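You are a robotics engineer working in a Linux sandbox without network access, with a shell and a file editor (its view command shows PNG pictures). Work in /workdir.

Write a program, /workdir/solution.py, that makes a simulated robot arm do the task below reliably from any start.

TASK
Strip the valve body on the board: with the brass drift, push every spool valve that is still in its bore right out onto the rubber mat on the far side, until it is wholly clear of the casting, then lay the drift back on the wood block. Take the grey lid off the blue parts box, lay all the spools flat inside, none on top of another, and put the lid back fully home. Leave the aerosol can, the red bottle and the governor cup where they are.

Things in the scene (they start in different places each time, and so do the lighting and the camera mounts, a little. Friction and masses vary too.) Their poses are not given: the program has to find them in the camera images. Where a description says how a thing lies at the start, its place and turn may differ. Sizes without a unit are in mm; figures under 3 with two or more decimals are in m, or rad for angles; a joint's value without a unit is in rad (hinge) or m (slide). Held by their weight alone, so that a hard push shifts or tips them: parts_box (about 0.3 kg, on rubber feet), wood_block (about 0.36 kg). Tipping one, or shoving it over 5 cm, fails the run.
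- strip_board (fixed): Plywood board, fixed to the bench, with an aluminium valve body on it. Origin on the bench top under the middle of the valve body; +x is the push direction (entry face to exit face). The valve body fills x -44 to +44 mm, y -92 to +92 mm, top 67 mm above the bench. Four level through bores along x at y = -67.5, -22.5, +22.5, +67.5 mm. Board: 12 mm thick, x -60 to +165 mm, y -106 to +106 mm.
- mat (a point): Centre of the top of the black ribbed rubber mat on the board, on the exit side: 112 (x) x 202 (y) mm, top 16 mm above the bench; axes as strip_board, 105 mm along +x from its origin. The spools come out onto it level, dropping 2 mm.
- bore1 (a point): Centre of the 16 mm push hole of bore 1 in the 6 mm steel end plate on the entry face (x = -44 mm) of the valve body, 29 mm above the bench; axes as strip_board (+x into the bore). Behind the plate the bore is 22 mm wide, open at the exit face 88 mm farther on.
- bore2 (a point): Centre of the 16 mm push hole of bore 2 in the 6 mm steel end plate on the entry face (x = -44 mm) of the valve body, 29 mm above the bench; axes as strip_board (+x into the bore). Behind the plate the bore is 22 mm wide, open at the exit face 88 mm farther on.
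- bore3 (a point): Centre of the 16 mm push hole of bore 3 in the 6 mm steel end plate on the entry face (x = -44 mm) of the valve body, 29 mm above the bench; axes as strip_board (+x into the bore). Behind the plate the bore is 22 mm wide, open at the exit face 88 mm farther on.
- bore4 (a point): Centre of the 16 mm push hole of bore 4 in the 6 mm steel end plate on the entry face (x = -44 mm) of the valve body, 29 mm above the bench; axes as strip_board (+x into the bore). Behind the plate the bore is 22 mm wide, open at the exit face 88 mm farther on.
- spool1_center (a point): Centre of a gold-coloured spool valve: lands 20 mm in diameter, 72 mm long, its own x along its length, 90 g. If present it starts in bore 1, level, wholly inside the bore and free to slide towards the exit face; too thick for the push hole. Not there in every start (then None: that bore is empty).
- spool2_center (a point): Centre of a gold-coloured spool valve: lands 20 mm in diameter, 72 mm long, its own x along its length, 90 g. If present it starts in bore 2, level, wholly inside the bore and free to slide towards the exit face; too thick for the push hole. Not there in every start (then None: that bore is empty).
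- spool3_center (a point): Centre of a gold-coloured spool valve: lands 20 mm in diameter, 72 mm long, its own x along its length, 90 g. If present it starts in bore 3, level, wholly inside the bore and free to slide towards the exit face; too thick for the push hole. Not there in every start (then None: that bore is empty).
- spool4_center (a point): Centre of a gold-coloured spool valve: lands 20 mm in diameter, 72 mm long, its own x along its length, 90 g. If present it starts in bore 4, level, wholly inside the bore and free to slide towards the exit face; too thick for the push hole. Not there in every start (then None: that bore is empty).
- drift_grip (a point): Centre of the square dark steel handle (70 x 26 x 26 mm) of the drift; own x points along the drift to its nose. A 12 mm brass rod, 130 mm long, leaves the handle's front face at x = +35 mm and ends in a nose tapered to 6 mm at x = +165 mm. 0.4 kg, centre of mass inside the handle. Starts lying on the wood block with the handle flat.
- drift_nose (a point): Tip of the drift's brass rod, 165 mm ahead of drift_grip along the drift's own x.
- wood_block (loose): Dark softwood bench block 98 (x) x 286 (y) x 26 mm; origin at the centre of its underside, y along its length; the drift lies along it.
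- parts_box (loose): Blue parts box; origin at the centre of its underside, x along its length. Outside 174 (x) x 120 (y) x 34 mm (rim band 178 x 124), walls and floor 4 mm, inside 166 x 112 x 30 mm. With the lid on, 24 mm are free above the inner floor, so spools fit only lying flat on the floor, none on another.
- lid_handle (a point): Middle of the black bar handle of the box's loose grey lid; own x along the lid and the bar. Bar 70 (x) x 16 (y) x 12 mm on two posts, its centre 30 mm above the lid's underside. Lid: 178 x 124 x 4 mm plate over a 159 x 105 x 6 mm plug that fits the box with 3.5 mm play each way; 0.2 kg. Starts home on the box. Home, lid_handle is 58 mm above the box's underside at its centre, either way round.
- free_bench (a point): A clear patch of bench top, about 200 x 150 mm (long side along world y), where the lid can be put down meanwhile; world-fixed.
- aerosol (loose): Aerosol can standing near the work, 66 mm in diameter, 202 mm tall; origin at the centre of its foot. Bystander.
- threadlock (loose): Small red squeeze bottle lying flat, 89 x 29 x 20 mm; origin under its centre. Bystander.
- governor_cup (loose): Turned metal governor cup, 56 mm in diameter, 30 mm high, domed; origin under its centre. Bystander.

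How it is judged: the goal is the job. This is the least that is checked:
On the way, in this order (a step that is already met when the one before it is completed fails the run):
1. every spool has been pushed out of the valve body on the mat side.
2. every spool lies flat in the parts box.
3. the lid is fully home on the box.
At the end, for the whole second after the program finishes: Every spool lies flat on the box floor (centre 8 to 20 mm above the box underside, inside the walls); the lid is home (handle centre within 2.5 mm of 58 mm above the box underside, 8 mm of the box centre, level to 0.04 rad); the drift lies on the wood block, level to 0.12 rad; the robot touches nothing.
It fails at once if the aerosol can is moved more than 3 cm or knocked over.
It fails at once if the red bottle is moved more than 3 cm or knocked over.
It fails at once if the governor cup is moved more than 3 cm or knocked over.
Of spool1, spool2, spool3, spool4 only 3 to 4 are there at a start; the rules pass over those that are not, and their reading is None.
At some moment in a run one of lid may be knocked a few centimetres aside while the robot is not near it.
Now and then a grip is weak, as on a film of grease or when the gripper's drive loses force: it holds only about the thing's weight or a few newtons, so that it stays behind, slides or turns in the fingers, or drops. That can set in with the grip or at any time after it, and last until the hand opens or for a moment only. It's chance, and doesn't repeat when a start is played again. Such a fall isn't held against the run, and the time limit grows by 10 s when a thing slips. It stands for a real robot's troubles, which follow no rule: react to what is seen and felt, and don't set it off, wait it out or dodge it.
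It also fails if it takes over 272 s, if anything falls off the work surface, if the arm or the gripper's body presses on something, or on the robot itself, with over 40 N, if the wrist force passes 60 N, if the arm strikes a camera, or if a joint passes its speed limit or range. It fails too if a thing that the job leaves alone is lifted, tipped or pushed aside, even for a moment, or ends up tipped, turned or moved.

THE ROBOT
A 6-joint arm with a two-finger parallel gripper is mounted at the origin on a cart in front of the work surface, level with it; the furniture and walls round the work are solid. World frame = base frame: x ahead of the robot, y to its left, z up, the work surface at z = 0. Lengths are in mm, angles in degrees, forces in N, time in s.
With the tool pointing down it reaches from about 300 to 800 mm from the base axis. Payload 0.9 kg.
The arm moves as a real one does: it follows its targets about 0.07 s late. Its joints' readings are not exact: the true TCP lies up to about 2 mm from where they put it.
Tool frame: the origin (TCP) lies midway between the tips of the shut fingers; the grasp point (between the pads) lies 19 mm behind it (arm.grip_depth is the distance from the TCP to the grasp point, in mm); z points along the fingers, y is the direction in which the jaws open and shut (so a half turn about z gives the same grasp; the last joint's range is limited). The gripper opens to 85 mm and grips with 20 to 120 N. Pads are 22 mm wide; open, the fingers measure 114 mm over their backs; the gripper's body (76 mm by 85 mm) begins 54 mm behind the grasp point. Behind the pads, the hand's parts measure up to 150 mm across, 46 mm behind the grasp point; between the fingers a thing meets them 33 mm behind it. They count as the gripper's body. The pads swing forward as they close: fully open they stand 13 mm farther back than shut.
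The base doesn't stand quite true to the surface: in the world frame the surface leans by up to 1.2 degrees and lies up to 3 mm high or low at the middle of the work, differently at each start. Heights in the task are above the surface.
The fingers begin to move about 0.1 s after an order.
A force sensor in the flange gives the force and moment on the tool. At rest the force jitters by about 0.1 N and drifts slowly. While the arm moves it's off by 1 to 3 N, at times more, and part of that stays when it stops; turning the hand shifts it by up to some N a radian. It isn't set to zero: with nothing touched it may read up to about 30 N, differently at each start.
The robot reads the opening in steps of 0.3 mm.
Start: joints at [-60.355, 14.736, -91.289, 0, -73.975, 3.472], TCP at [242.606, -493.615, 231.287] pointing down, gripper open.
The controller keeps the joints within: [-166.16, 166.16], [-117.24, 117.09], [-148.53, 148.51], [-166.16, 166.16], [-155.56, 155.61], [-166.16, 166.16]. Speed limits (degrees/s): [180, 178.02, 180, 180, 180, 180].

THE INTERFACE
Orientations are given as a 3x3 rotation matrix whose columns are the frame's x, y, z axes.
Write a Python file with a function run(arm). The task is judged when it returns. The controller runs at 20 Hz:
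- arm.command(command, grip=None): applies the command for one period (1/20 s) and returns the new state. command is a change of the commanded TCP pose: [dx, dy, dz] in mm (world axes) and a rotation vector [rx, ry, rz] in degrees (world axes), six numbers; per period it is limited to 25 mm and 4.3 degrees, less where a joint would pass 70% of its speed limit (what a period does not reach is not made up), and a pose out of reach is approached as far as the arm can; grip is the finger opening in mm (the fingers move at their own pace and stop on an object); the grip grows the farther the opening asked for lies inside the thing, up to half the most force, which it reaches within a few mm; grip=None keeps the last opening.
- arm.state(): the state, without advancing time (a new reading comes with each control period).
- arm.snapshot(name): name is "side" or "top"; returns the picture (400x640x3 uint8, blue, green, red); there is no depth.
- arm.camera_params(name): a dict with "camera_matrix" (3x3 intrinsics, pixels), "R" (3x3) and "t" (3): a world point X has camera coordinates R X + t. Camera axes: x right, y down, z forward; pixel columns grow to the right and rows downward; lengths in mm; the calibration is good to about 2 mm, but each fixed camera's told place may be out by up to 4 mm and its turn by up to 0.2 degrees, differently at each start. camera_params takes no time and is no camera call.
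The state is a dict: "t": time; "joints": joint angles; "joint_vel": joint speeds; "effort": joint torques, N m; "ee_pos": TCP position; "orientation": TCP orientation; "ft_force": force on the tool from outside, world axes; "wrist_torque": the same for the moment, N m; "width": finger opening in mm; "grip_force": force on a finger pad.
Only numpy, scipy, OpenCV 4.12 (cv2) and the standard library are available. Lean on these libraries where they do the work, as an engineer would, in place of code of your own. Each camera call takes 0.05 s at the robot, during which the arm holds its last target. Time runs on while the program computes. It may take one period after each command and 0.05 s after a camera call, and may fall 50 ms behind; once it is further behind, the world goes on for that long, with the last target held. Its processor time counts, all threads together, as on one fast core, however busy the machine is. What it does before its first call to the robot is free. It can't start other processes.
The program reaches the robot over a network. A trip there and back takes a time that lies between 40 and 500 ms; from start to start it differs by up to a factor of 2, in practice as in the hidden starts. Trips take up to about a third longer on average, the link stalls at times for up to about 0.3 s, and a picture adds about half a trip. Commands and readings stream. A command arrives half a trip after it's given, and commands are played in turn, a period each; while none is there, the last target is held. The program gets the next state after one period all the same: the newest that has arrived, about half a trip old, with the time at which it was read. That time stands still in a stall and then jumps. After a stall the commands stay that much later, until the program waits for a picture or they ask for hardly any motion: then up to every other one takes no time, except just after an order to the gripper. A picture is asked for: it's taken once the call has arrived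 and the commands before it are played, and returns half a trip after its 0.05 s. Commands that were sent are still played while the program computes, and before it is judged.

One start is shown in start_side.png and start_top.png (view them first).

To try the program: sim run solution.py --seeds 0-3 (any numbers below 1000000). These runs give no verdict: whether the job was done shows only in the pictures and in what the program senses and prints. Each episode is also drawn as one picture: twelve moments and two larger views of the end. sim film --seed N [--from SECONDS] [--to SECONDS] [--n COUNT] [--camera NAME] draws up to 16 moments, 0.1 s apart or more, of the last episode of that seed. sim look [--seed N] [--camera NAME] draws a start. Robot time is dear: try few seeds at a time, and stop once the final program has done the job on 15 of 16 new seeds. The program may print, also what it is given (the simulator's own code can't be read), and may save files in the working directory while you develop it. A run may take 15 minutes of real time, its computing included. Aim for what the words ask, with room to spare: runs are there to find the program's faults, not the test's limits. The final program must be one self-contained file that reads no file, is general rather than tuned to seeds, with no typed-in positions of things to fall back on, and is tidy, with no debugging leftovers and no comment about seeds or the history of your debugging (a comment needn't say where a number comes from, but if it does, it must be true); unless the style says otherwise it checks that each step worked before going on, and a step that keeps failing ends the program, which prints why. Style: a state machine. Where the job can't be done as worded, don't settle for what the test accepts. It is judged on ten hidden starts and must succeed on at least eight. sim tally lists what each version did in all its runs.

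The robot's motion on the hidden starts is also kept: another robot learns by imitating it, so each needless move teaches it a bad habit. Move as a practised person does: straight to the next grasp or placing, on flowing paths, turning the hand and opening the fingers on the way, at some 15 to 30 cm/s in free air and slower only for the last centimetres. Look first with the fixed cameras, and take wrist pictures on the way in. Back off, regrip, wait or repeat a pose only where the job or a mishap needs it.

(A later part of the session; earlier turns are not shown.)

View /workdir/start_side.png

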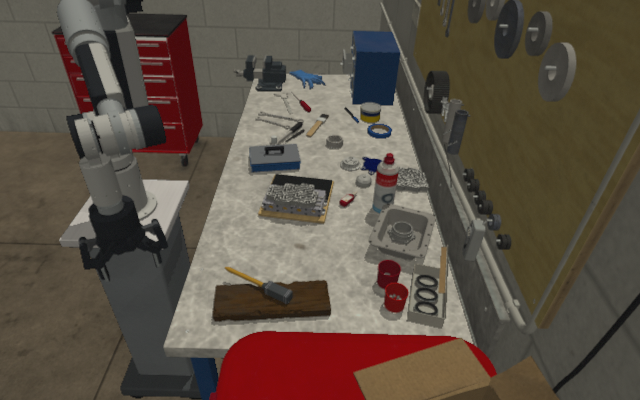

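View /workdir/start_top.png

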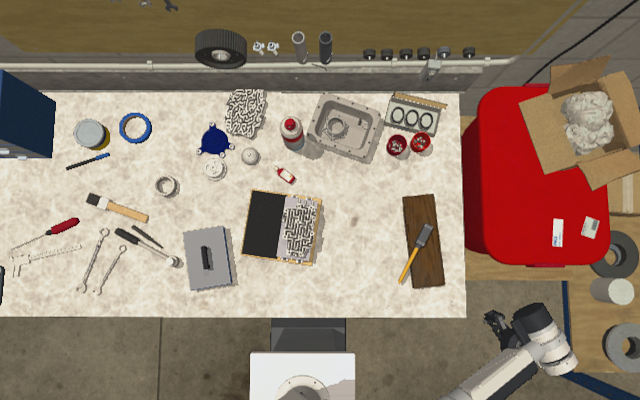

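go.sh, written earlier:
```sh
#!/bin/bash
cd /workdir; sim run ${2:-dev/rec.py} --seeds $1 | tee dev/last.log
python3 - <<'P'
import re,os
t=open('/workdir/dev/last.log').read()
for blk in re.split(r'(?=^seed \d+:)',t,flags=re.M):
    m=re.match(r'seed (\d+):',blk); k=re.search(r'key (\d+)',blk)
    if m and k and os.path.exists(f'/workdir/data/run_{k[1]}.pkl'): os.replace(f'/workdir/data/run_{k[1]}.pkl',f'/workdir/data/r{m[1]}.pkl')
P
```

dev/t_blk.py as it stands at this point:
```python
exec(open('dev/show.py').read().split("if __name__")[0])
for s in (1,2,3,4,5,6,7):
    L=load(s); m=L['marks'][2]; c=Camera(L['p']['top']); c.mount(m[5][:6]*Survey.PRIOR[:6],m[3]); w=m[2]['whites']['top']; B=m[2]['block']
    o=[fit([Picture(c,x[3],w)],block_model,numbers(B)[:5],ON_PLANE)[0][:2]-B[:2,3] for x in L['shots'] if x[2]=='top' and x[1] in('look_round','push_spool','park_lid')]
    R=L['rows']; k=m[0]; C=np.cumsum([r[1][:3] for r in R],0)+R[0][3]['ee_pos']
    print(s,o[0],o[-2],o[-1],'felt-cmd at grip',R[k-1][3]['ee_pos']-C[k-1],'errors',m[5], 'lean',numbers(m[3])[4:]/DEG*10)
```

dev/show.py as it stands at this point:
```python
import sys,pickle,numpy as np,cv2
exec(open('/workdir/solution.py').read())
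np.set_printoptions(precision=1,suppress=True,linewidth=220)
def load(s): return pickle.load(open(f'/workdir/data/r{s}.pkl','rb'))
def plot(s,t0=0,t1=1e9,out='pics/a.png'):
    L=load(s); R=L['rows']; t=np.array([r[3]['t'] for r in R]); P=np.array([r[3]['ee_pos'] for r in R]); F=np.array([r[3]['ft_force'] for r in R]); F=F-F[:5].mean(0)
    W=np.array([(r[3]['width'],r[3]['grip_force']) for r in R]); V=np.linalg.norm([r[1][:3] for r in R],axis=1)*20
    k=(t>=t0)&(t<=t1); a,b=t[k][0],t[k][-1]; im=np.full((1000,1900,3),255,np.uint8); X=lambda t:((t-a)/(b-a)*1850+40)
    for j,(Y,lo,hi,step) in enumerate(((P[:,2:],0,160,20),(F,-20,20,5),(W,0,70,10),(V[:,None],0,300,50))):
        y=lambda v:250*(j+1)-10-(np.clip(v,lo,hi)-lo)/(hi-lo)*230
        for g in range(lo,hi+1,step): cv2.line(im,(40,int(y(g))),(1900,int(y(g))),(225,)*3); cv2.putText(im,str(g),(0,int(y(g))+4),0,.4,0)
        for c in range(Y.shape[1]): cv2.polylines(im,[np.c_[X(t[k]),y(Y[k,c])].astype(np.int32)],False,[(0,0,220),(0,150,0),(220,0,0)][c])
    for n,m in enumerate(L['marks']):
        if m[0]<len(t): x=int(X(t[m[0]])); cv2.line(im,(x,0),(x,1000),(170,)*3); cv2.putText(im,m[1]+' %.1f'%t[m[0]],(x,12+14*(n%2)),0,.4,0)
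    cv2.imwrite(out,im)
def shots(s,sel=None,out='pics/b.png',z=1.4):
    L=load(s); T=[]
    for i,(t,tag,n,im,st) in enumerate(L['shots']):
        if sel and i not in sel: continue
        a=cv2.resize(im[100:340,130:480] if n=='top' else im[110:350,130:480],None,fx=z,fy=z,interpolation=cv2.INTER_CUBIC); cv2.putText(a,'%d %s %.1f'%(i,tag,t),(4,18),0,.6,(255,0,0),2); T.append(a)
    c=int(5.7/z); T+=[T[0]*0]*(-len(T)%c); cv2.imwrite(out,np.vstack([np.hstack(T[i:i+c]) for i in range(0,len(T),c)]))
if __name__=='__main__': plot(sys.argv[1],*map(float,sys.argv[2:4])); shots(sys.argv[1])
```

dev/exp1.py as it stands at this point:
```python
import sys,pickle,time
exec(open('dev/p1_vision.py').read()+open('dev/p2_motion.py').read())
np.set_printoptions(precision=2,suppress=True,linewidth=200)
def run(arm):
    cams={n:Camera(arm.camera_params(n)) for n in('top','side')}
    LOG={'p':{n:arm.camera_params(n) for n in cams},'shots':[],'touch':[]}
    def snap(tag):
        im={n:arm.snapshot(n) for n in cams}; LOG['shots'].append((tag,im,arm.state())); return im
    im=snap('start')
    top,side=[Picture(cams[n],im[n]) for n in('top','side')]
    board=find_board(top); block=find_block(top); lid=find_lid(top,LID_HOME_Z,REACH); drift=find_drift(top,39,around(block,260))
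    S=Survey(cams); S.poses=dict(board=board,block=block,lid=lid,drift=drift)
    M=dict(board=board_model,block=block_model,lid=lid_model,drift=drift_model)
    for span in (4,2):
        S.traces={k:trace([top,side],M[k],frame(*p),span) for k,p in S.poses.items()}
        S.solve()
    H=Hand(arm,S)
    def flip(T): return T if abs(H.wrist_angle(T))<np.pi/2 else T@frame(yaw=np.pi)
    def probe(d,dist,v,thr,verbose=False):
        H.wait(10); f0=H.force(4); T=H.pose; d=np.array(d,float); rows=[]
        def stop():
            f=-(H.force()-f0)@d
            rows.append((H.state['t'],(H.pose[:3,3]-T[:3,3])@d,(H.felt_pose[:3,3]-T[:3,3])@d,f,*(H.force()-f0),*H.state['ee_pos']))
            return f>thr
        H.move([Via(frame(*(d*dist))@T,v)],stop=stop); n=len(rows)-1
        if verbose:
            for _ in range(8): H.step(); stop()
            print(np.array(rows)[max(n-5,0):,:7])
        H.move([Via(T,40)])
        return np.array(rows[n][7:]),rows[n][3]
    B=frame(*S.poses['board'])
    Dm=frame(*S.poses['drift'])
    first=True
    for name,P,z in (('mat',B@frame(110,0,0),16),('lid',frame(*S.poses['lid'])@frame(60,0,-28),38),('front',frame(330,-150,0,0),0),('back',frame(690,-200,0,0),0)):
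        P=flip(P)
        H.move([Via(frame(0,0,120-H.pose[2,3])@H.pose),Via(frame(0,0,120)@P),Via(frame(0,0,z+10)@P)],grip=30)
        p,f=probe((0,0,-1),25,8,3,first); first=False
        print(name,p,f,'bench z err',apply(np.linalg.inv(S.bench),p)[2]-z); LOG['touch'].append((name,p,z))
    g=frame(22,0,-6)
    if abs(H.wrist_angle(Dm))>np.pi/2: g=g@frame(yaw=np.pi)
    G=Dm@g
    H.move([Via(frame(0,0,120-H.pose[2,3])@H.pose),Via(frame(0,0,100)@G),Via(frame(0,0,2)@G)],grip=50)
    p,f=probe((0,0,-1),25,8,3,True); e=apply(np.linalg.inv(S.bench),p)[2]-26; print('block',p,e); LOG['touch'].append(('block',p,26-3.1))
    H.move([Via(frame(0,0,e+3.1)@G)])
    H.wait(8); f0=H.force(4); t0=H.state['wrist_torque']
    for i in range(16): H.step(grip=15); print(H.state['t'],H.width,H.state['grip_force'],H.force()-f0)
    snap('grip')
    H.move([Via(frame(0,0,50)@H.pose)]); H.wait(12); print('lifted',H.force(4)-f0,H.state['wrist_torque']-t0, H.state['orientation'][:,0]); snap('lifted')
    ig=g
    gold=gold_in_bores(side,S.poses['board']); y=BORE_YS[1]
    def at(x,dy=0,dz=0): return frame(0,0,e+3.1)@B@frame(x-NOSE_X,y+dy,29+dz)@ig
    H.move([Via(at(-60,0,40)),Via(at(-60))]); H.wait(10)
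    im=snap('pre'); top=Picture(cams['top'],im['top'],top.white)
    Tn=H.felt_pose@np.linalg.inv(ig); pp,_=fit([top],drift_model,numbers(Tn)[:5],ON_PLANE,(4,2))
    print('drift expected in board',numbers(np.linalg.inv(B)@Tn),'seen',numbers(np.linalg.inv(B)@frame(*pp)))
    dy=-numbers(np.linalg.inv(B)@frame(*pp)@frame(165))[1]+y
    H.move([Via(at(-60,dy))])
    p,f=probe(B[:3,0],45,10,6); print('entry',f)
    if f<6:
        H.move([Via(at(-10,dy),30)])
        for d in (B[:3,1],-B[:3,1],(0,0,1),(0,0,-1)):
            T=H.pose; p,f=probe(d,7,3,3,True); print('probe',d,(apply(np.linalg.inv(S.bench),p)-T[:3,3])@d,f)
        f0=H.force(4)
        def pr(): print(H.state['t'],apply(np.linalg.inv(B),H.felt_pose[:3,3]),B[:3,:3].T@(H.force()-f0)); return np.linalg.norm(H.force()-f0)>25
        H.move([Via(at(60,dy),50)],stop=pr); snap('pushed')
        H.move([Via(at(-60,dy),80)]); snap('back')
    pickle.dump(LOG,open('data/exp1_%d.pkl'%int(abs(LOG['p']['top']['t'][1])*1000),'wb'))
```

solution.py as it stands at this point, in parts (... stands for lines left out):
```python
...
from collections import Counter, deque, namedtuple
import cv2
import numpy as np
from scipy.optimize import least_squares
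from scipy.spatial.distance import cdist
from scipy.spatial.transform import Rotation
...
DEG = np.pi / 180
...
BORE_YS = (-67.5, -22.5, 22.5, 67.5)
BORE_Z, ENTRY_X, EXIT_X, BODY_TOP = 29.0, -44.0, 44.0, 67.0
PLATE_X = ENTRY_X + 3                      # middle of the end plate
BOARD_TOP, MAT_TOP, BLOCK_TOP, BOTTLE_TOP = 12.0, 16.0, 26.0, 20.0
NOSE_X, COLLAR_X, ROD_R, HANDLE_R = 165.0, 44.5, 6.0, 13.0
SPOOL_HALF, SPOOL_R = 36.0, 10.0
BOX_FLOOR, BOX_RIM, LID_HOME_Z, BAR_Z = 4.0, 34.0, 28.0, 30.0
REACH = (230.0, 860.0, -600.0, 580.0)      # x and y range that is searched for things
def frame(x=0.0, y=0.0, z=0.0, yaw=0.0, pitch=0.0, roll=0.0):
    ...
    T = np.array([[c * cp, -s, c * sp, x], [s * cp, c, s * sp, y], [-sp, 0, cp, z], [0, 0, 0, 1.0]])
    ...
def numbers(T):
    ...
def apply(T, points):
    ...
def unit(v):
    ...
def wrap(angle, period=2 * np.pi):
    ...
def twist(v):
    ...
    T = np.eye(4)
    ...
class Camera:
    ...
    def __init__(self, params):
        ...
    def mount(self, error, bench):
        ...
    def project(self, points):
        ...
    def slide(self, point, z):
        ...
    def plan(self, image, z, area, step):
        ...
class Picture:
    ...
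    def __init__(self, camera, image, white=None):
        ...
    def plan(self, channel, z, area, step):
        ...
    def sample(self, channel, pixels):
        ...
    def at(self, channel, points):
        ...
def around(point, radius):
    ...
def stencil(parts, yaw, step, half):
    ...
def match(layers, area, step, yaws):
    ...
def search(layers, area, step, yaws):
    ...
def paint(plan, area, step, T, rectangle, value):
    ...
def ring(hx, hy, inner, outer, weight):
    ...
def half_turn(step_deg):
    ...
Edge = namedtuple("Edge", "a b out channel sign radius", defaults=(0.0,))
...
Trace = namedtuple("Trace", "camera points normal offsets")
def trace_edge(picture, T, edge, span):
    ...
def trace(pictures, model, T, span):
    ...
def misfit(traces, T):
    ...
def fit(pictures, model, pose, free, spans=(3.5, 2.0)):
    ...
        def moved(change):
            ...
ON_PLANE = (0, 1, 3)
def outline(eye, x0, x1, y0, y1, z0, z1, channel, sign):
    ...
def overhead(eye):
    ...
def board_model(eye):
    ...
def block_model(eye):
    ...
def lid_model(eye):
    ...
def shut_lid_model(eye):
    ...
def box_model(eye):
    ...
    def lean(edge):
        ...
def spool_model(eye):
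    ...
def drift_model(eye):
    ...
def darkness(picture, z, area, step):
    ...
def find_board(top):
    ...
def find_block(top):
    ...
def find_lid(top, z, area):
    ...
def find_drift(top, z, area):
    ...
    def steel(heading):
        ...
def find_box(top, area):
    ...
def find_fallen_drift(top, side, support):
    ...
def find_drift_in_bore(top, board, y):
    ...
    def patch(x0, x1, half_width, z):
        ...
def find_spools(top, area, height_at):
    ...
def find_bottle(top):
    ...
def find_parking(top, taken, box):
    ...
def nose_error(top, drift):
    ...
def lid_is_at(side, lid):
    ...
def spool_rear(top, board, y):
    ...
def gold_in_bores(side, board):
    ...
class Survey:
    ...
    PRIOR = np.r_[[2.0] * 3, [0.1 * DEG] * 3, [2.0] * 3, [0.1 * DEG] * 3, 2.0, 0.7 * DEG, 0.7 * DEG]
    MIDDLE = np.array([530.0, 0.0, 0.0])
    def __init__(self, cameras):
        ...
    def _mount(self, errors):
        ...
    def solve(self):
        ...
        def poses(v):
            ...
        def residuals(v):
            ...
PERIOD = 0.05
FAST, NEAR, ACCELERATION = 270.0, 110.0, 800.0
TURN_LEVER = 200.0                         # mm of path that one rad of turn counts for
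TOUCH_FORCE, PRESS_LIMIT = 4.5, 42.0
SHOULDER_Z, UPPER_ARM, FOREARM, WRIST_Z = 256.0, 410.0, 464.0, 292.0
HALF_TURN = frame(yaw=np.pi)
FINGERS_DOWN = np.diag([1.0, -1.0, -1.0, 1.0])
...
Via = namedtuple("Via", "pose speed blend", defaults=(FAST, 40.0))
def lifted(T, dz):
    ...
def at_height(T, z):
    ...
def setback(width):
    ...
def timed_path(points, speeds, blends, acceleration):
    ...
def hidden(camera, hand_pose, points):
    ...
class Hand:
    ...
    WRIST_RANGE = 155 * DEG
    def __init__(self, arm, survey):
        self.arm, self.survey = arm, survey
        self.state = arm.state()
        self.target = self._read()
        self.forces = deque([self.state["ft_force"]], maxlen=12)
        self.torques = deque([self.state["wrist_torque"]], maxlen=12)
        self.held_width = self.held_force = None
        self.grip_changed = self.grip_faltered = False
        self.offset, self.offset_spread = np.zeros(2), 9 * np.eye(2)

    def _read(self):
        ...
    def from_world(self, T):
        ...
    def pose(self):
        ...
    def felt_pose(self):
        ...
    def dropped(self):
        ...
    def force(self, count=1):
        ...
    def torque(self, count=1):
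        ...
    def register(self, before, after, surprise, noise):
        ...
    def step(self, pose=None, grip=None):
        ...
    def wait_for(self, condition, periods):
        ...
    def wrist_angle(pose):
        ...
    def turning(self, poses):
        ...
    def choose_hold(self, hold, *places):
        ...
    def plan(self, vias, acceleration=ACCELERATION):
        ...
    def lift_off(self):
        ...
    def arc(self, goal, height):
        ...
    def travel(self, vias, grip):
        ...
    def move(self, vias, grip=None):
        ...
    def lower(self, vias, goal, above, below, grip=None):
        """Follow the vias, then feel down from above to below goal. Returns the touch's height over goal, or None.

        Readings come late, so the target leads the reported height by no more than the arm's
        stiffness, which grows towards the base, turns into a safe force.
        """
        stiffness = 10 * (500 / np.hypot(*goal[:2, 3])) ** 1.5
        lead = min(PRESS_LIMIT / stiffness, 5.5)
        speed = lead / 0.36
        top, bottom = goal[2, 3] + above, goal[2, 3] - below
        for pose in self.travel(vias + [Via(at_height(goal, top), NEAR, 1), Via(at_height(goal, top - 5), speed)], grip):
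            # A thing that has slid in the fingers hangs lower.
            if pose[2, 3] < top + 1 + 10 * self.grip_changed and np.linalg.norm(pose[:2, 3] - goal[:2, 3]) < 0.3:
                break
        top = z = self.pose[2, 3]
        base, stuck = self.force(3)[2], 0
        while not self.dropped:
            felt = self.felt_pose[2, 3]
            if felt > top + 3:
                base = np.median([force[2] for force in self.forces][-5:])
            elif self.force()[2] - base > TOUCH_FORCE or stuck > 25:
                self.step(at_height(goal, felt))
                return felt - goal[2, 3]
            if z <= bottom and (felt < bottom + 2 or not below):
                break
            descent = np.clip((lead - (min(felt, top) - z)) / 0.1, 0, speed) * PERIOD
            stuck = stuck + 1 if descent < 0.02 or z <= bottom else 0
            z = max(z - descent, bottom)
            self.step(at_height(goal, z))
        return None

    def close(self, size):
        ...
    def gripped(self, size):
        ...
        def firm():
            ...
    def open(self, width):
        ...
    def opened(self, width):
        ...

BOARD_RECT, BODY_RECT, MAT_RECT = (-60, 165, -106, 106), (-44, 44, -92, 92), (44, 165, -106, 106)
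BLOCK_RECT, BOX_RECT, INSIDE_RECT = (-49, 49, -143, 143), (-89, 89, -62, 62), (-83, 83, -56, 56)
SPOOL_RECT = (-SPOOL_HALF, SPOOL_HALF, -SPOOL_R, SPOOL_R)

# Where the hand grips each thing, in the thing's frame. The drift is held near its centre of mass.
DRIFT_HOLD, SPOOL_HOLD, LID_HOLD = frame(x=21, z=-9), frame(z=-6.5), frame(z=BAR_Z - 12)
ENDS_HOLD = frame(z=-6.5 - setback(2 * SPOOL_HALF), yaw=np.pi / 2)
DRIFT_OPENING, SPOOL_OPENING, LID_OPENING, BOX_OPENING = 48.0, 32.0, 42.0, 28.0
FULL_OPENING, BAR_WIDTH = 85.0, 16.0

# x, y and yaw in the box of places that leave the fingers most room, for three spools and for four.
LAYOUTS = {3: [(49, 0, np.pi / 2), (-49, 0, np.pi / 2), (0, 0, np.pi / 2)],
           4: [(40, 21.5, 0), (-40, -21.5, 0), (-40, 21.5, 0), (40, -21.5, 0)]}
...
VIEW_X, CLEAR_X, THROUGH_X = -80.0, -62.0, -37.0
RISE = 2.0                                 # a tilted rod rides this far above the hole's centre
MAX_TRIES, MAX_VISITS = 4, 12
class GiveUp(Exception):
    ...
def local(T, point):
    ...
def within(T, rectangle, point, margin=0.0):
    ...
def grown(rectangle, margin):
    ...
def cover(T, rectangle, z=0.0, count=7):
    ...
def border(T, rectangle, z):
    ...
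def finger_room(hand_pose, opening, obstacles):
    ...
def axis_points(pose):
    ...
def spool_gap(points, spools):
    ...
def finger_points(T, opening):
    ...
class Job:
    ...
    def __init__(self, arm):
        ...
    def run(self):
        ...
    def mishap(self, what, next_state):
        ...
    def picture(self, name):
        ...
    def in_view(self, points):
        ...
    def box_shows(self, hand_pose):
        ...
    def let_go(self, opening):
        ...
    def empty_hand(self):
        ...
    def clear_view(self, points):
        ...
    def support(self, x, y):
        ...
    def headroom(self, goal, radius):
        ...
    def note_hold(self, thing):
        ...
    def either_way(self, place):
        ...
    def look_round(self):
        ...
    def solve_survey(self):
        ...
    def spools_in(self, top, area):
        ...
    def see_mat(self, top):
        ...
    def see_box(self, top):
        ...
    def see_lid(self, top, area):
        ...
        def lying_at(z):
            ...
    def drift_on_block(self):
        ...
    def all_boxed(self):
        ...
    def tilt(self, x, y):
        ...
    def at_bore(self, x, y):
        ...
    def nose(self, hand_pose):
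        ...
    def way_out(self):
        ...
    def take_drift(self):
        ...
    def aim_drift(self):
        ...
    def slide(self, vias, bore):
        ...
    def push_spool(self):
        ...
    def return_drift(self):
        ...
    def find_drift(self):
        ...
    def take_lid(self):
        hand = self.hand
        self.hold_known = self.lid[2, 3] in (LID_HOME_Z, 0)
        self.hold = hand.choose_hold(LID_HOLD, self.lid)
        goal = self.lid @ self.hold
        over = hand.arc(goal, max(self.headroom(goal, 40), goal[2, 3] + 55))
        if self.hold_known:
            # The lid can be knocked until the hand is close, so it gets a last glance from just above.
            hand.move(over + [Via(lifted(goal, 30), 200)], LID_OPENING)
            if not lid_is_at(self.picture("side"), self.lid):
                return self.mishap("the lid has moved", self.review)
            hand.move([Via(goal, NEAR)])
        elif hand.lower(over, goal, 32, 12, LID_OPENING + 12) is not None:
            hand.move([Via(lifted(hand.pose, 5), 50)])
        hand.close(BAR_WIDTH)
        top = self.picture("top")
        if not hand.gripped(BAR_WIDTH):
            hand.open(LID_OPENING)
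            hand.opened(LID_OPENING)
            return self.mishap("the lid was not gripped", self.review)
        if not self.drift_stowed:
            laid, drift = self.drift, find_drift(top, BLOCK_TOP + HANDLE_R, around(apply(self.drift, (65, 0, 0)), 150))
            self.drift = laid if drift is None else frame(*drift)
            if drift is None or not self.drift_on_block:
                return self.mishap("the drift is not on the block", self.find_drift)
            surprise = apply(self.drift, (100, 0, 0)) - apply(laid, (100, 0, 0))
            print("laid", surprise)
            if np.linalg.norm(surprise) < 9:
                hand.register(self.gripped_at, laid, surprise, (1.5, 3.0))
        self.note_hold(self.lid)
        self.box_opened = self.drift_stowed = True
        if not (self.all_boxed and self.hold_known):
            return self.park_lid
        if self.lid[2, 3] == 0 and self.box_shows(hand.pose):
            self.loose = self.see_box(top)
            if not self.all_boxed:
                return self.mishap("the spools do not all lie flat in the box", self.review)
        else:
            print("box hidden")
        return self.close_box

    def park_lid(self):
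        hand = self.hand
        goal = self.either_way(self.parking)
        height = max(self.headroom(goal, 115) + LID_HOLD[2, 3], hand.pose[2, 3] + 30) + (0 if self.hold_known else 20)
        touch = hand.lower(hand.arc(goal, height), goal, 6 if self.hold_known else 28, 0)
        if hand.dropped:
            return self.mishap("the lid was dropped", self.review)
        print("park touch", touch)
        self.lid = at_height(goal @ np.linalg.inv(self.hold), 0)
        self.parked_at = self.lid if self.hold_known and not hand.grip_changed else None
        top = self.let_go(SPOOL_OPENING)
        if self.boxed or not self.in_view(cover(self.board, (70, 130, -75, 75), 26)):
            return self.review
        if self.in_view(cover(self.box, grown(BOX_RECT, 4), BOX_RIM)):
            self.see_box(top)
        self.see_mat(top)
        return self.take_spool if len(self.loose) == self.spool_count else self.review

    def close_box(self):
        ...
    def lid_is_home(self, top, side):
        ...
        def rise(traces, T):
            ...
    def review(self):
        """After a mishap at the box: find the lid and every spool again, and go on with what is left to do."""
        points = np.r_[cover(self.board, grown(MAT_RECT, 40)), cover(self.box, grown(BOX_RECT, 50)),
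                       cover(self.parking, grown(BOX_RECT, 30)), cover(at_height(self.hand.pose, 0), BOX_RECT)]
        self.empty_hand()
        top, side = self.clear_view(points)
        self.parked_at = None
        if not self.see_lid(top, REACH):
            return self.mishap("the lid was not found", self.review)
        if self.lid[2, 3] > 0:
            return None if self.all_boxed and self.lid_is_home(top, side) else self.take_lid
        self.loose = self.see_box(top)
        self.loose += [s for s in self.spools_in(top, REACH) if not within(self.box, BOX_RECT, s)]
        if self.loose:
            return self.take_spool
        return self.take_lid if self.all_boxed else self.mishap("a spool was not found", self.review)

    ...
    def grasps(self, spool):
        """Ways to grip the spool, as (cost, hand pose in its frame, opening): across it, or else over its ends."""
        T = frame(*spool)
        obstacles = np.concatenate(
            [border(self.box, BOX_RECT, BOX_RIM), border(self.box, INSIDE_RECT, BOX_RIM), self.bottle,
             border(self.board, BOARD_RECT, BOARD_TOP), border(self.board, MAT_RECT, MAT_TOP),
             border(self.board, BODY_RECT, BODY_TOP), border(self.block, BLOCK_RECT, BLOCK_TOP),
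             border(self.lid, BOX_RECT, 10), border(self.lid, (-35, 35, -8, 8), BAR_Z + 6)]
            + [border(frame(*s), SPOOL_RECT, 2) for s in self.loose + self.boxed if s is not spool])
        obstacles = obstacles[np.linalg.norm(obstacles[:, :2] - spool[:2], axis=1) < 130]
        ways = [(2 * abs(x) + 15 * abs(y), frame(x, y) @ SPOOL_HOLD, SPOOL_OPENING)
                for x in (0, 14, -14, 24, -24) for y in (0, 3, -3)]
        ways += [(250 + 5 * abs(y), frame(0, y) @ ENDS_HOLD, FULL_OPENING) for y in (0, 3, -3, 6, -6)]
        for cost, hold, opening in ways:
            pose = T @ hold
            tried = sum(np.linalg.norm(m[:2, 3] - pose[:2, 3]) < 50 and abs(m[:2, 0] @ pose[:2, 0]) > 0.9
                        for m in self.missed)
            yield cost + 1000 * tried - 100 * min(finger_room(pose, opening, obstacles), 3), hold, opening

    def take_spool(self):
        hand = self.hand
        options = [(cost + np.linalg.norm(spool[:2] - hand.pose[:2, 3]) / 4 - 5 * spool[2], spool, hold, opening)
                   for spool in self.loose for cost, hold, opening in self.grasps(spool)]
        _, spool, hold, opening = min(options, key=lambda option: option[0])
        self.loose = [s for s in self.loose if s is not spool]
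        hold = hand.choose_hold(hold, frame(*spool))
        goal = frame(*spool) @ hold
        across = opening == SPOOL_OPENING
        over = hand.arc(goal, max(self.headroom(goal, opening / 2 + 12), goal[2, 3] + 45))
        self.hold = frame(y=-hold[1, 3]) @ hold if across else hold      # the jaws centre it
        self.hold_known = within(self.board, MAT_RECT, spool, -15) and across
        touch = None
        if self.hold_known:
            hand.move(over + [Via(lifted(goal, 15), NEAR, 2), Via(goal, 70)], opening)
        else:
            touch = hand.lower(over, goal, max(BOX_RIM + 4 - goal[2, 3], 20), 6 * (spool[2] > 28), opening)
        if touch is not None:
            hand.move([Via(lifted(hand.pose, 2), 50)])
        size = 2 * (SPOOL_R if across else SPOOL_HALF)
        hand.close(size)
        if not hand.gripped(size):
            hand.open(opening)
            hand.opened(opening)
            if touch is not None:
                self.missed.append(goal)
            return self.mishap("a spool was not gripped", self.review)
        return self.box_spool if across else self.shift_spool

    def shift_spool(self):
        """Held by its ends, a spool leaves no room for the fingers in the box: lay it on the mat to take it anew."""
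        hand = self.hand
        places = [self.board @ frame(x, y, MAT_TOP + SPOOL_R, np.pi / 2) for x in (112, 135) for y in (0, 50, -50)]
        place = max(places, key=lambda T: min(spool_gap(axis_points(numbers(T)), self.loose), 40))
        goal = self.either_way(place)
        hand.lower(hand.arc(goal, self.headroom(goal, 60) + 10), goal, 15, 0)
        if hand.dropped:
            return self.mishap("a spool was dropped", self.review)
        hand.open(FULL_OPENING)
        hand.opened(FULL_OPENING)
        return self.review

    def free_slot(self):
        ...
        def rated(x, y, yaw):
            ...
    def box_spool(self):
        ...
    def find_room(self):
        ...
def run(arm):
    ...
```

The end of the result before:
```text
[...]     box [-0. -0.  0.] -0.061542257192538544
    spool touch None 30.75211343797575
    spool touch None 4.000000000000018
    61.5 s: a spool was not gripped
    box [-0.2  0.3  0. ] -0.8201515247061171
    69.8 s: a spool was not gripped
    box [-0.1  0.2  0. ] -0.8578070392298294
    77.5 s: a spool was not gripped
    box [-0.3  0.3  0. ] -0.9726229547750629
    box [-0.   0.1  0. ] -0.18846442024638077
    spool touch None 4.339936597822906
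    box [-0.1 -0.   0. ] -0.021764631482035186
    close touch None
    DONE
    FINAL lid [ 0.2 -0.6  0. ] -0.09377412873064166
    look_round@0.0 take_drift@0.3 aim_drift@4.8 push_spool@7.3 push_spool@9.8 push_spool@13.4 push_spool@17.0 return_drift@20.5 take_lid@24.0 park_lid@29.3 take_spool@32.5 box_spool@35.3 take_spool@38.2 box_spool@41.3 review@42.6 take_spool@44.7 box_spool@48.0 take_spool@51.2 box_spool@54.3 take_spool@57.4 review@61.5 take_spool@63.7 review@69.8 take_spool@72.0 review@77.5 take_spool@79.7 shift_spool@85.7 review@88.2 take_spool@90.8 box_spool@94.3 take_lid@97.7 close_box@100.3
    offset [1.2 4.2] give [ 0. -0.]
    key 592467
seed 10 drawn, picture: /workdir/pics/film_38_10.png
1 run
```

```bash
cd /workdir && python3 dev/show.py 10 56 100; cat > dev/t_grasp.py <<'P'
exec(open('dev/show.py').read().split("if __name__")[0])
L=load(sys.argv[1]); M=L['marks']
for m in M:
    if m[1]=='take_spool':
        j=Job.__new__(Job); vars(j).update(m[2])
        for s in j.loose:
            if within(j.board,MAT_RECT,s): continue
            g=sorted(j.grasps(s),key=lambda g:g[0])
            print(local(j.box,s),s[2],wrap(s[3]-numbers(j.box)[3],np.pi)/DEG,[(round(c),h[:2,3],o) for c,h,o in g[:3]],len(j.missed))
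P
python3 dev/t_grasp.py 10; python3 -c "
exec(open('dev/show.py').read().split('if __name__')[0])
L=load(10); T=[cv2.resize(im[170:280,170:290],None,fx=4,fy=4,interpolation=cv2.INTER_CUBIC) for t,tag,n,im,st in L['shots'] if tag=='review' and n=='top']
cv2.imwrite('pics/b.png',np.hstack(T[:4]))"
```

View /workdir/pics/b.png

View /workdir/pics/a.png

```text
[ -5.4 -84.7   0. ] 10.0 -26.216794902129365 [(506, array([-14.,  -3.]), 32.0), (596, array([-24.,  -3.]), 32.0), (634, array([-14.,   0.]), 32.0)] 0
[ -5.4 -84.7   0. ] 10.0 -26.216794902129365 [(506, array([-14.,  -3.]), 32.0), (596, array([-24.,  -3.]), 32.0), (634, array([-14.,   0.]), 32.0)] 0
[ -5.4 -84.7   0. ] 10.0 -26.216794902129365 [(506, array([-14.,  -3.]), 32.0), (596, array([-24.,  -3.]), 32.0), (634, array([-14.,   0.]), 32.0)] 0
[ -5.1 -85.    0. ] 10.0 -26.08857076306092 [(682, array([0., 6.]), 85.0), (882, array([0., 3.]), 85.0), (1062, array([0., 0.]), 85.0)] 1
[ -4.9 -85.2   0. ] 10.0 -25.92216362762826 [(1492, array([-14.,  -3.]), 32.0), (1593, array([-24.,  -3.]), 32.0), (1639, array([-14.,   0.]), 32.0)] 2
[ -4.5 -85.4   0. ] 10.0 -25.92154499320358 [(1604, array([0., 6.]), 85.0), (1857, array([0., 3.]), 85.0), (1985, array([0., 0.]), 85.0)] 3
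```

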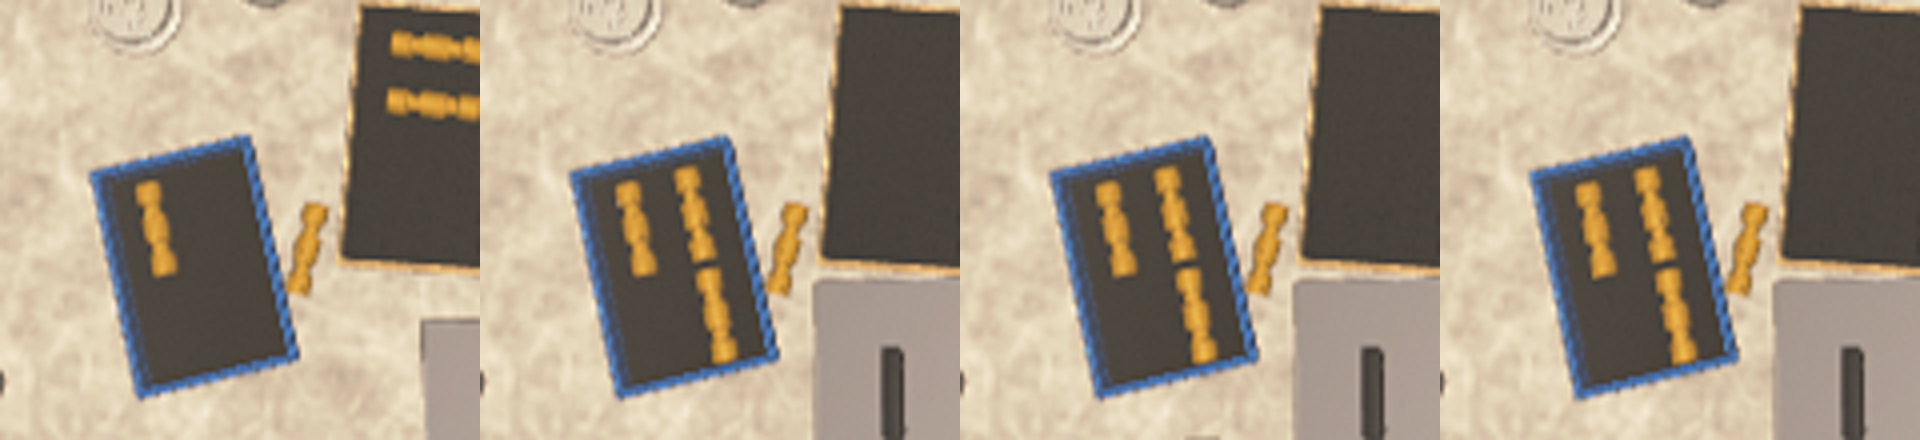

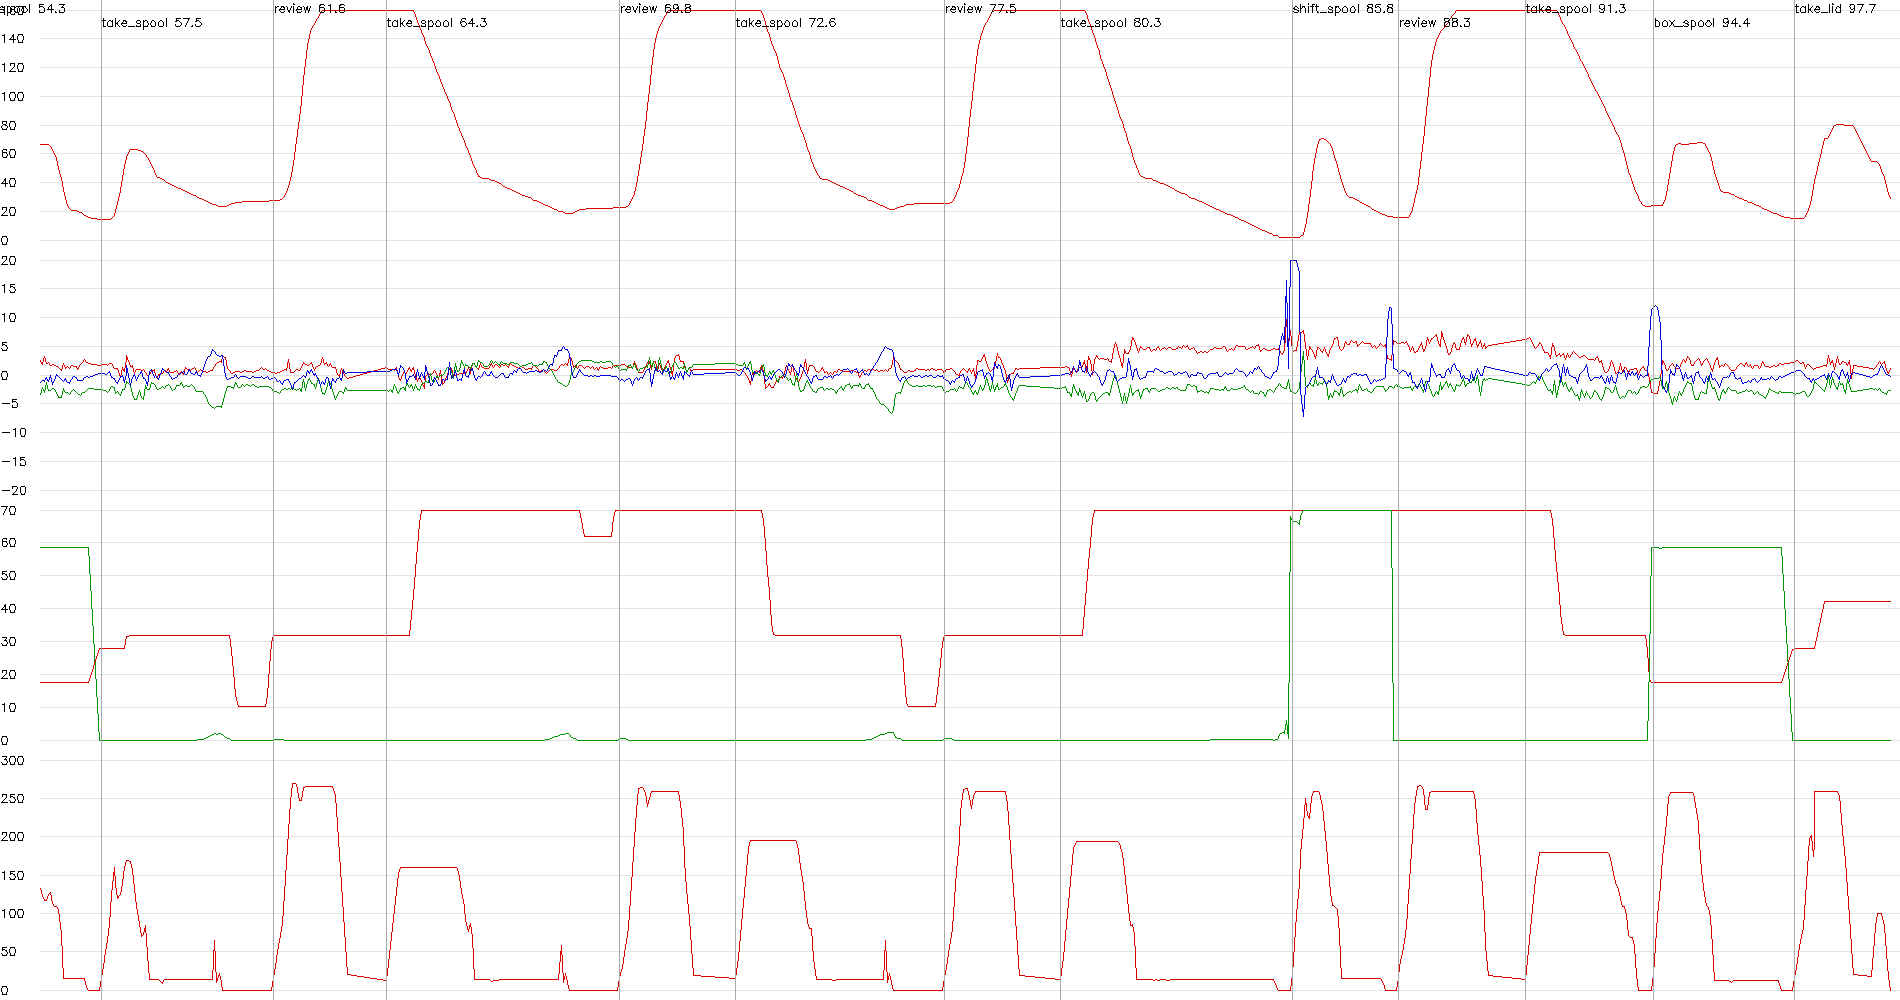

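```bash
cd /workdir && python3 - <<'P'
def sub(path,a,b):
    s=open(path).read(); assert s.count(a)==1,(a,s.count(a)); open(path,'w').write(s.replace(a,b))
M,J='dev/p2_motion.py','dev/p3_job.py'
sub(M,"base, stuck = self.force(3)[2], 0","base, stuck = self.force(3), 0")
sub(M,"base = np.median([force[2] for force in self.forces][-5:])","base = np.median(list(self.forces)[-5:], axis=0)")
sub(M,'''self.force()[2] - base > TOUCH_FORCE or stuck > 25:
''','''self.force()[2] - base[2] > TOUCH_FORCE or stuck > 25:
                self.touch_force = self.force() - base
''')
sub(M,'''        self.held_width = self.held_force = None
''','''        self.touch_force = np.zeros(3)
        self.held_width = self.held_force = None
''')
sub(J,"z=-6.5 - setback","z=-5 - setback")
sub(J,"for y in (0, 3, -3, 6, -6)]","for y in range(-9, 10, 3)]")
s=open(J).read()
a=s.index("    def take_spool"); b=s.index("    def shift_spool")
s=s[:a]+'''    def feel_for_spool(self, vias, goal, opening):
        """Feel down to a stray spool, giving way to walls that the fingers graze. True if they got all the way."""
        hand = self.hand
        above, below = max(BOX_RIM + 4 - goal[2, 3], 20), 6 * (goal[2, 3] > 22)
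        for _ in range(3):
            touch = hand.lower(vias, goal, above, below, opening)
            if touch is None:
                return True
            sideways = hand.touch_force * (1, 1, 0)
            if touch < 4 or np.linalg.norm(sideways) < 1.8:
                break
            goal = frame(*(2.5 * unit(sideways))) @ goal
            vias, above = [], touch + 1
        hand.move([Via(lifted(hand.pose, 2), 50)])
        return touch < 4

    def take_spool(self):
        hand = self.hand
        options = [(cost + np.linalg.norm(spool[:2] - hand.pose[:2, 3]) / 4 - 5 * spool[2], spool, hold, opening)
                   for spool in self.loose for cost, hold, opening in self.grasps(spool)]
        _, spool, hold, opening = min(options, key=lambda option: option[0])
        self.loose = [s for s in self.loose if s is not spool]
        hold = hand.choose_hold(hold, frame(*spool))
        goal = frame(*spool) @ hold
        over = hand.arc(goal, max(self.headroom(goal, opening / 2 + 12), goal[2, 3] + 45))
        across = opening == SPOOL_OPENING
        self.hold_known = across and within(self.board, MAT_RECT, spool, -15)
        if self.hold_known:
            hand.move(over + [Via(lifted(goal, 15), NEAR, 2), Via(goal, 70)], opening)
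        reached = self.hold_known or self.feel_for_spool(over, goal, opening)
        size = 2 * (SPOOL_R if across else SPOOL_HALF)
        hand.close(size)
        if not hand.gripped(size):
            hand.open(opening)
            hand.opened(opening)
            if not reached:
                self.missed.append(goal)
            return self.mishap("a spool was not gripped", self.review)
        x, y, _ = local(frame(*spool), hand.pose[:2, 3])
        self.hold = frame(x * across, y * (not across), hold[2, 3], numbers(hold)[3])    # centred between the jaws
        return self.box_spool if across else self.shift_spool

'''+s[b:]
import re
s=s.replace('''        else:
            print("box hidden")
''','')
s=re.sub(r'\n *print\("(aim|rear|box|parked|laid|park touch|spool touch|close touch|moment|home)",.*','',s)
s=s.replace('''        touch = hand.lower(hand.arc(goal, height), goal, 6 if''','''        hand.lower(hand.arc(goal, height), goal, 6 if''')
open(J,'w').write(s)
P
cat dev/p1_vision.py dev/p2_motion.py dev/p3_job.py > solution.py; grep -n "print" solution.py; awk 'length>120{print FILENAME": "FNR": "length}' dev/p[123]*.py; python3 -m pyflakes solution.py; dev/go.sh 10,13,14,15
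```

```text
483:        footprint = (stencil([(-89, 89, -62, 62, 1)], yaw, step, 28) > 0).astype(np.uint8)
484:        gap = cv2.erode(room, footprint)
937:        print(f"{self.hand.state['t']:.1f} s: {what}")
1549:        print("Done: the spools are boxed, the lid is home and the drift is on its block.")
1551:        print(f"Stopped: {reason}.")
dev/p1_vision.py: 465: 123
dev/p2_motion.py: 216: 121
dev/p3_job.py: 242: 121
seed 10: ran (87.83 s, 2.57 s of it while the program computed)
  peaks (forces smoothed over 0.04 s; joint_speed as a share of its limit): {'wrist_N': 19.2, 'joint_speed': 0.43}
  printed:
    29.6 s: the lid was dropped
    35.0 s: the lid was dropped
    53.0 s: a spool was dropped
    DONE
    FINAL lid [0.5 2.7 0. ] -0.04756824722260581
    look_round@0.0 take_drift@0.3 aim_drift@4.7 push_spool@7.2 push_spool@9.7 push_spool@13.3 push_spool@16.9 return_drift@20.4 take_lid@23.9 park_lid@29.1 review@29.6 take_lid@31.8 park_lid@34.6 review@35.0 take_lid@37.2 park_lid@39.9 take_spool@43.1 box_spool@45.8 take_spool@48.6 box_spool@51.7 review@53.0 take_spool@55.1 box_spool@58.3 take_spool@61.6 box_spool@64.7 take_spool@67.8 box_spool@71.6 review@75.1 take_lid@77.3 close_box@80.5
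    offset [0.9 0.8] give [ 0. -0.]
    key 592467
seed 13: ran (77.79 s, 2.07 s of it while the program computed)
  peaks (forces smoothed over 0.04 s; joint_speed as a share of its limit): {'wrist_N': 24.39, 'joint_speed': 0.42}
  printed:
    DONE
    FINAL lid [-2.8  0.2  0. ] -0.21619445053172867
    look_round@0.0 take_drift@0.4 aim_drift@4.9 push_spool@7.5 push_spool@10.1 push_spool@13.8 push_spool@17.3 return_drift@21.0 take_lid@25.4 park_lid@30.4 take_spool@34.5 box_spool@36.9 review@40.4 take_spool@42.7 box_spool@46.0 review@49.6 take_spool@51.6 box_spool@55.0 take_spool@58.9 box_spool@61.6 take_lid@65.4 close_box@69.3
    offset [-0.4  0.3] give [ 0. -0.]
    key 581233
seed 14: ran (79.58 s, 1.35 s of it while the program computed)
  peaks (forces smoothed over 0.04 s; joint_speed as a share of its limit): {'wrist_N': 26.44, 'joint_speed': 0.36}
  printed:
    29.1 s: the lid was dropped
    DONE
    FINAL lid [-1.4 -2.   0. ] -0.058159712258142086
    look_round@0.0 take_drift@0.3 aim_drift@4.4 push_spool@7.1 push_spool@9.6 push_spool@13.1 push_spool@16.5 return_drift@20.0 take_lid@24.3 park_lid@28.7 review@29.1 take_lid@31.3 park_lid@36.4 take_spool@42.2 box_spool@45.3 take_spool@48.4 box_spool@51.2 take_spool@54.2 box_spool@57.0 take_spool@60.8 box_spool@63.6 take_lid@67.4 close_box@71.2
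    offset [-1.7 -0.4] give [0. 0.]
    key 606870
seed 15: ran (57.01 s, 1.47 s of it while the program computed)
  peaks (forces smoothed over 0.04 s; joint_speed as a share of its limit): {'wrist_N': 26.57, 'joint_speed': 0.27}
  printed:
    DONE
    FINAL lid [-2.4  2.2  0. ] 0.08165032444899907
    look_round@0.0 take_drift@0.3 aim_drift@4.2 push_spool@5.9 push_spool@8.6 push_spool@12.4 return_drift@15.8 take_lid@19.6 park_lid@24.9 take_spool@28.7 box_spool@31.0 take_spool@33.1 box_spool@35.1 review@38.0 take_spool@39.9 box_spool@42.7 take_lid@45.8 close_box@49.0
    offset [-5.8  5.2] give [0. 0.]
    key 591432
seed 10 drawn, picture: /workdir/pics/film_42_10.png
seed 13 drawn, picture: /workdir/pics/film_42_13.png
seed 14 drawn, picture: /workdir/pics/film_42_14.png
seed 15 drawn, picture: /workdir/pics/film_42_15.png
4 run
```

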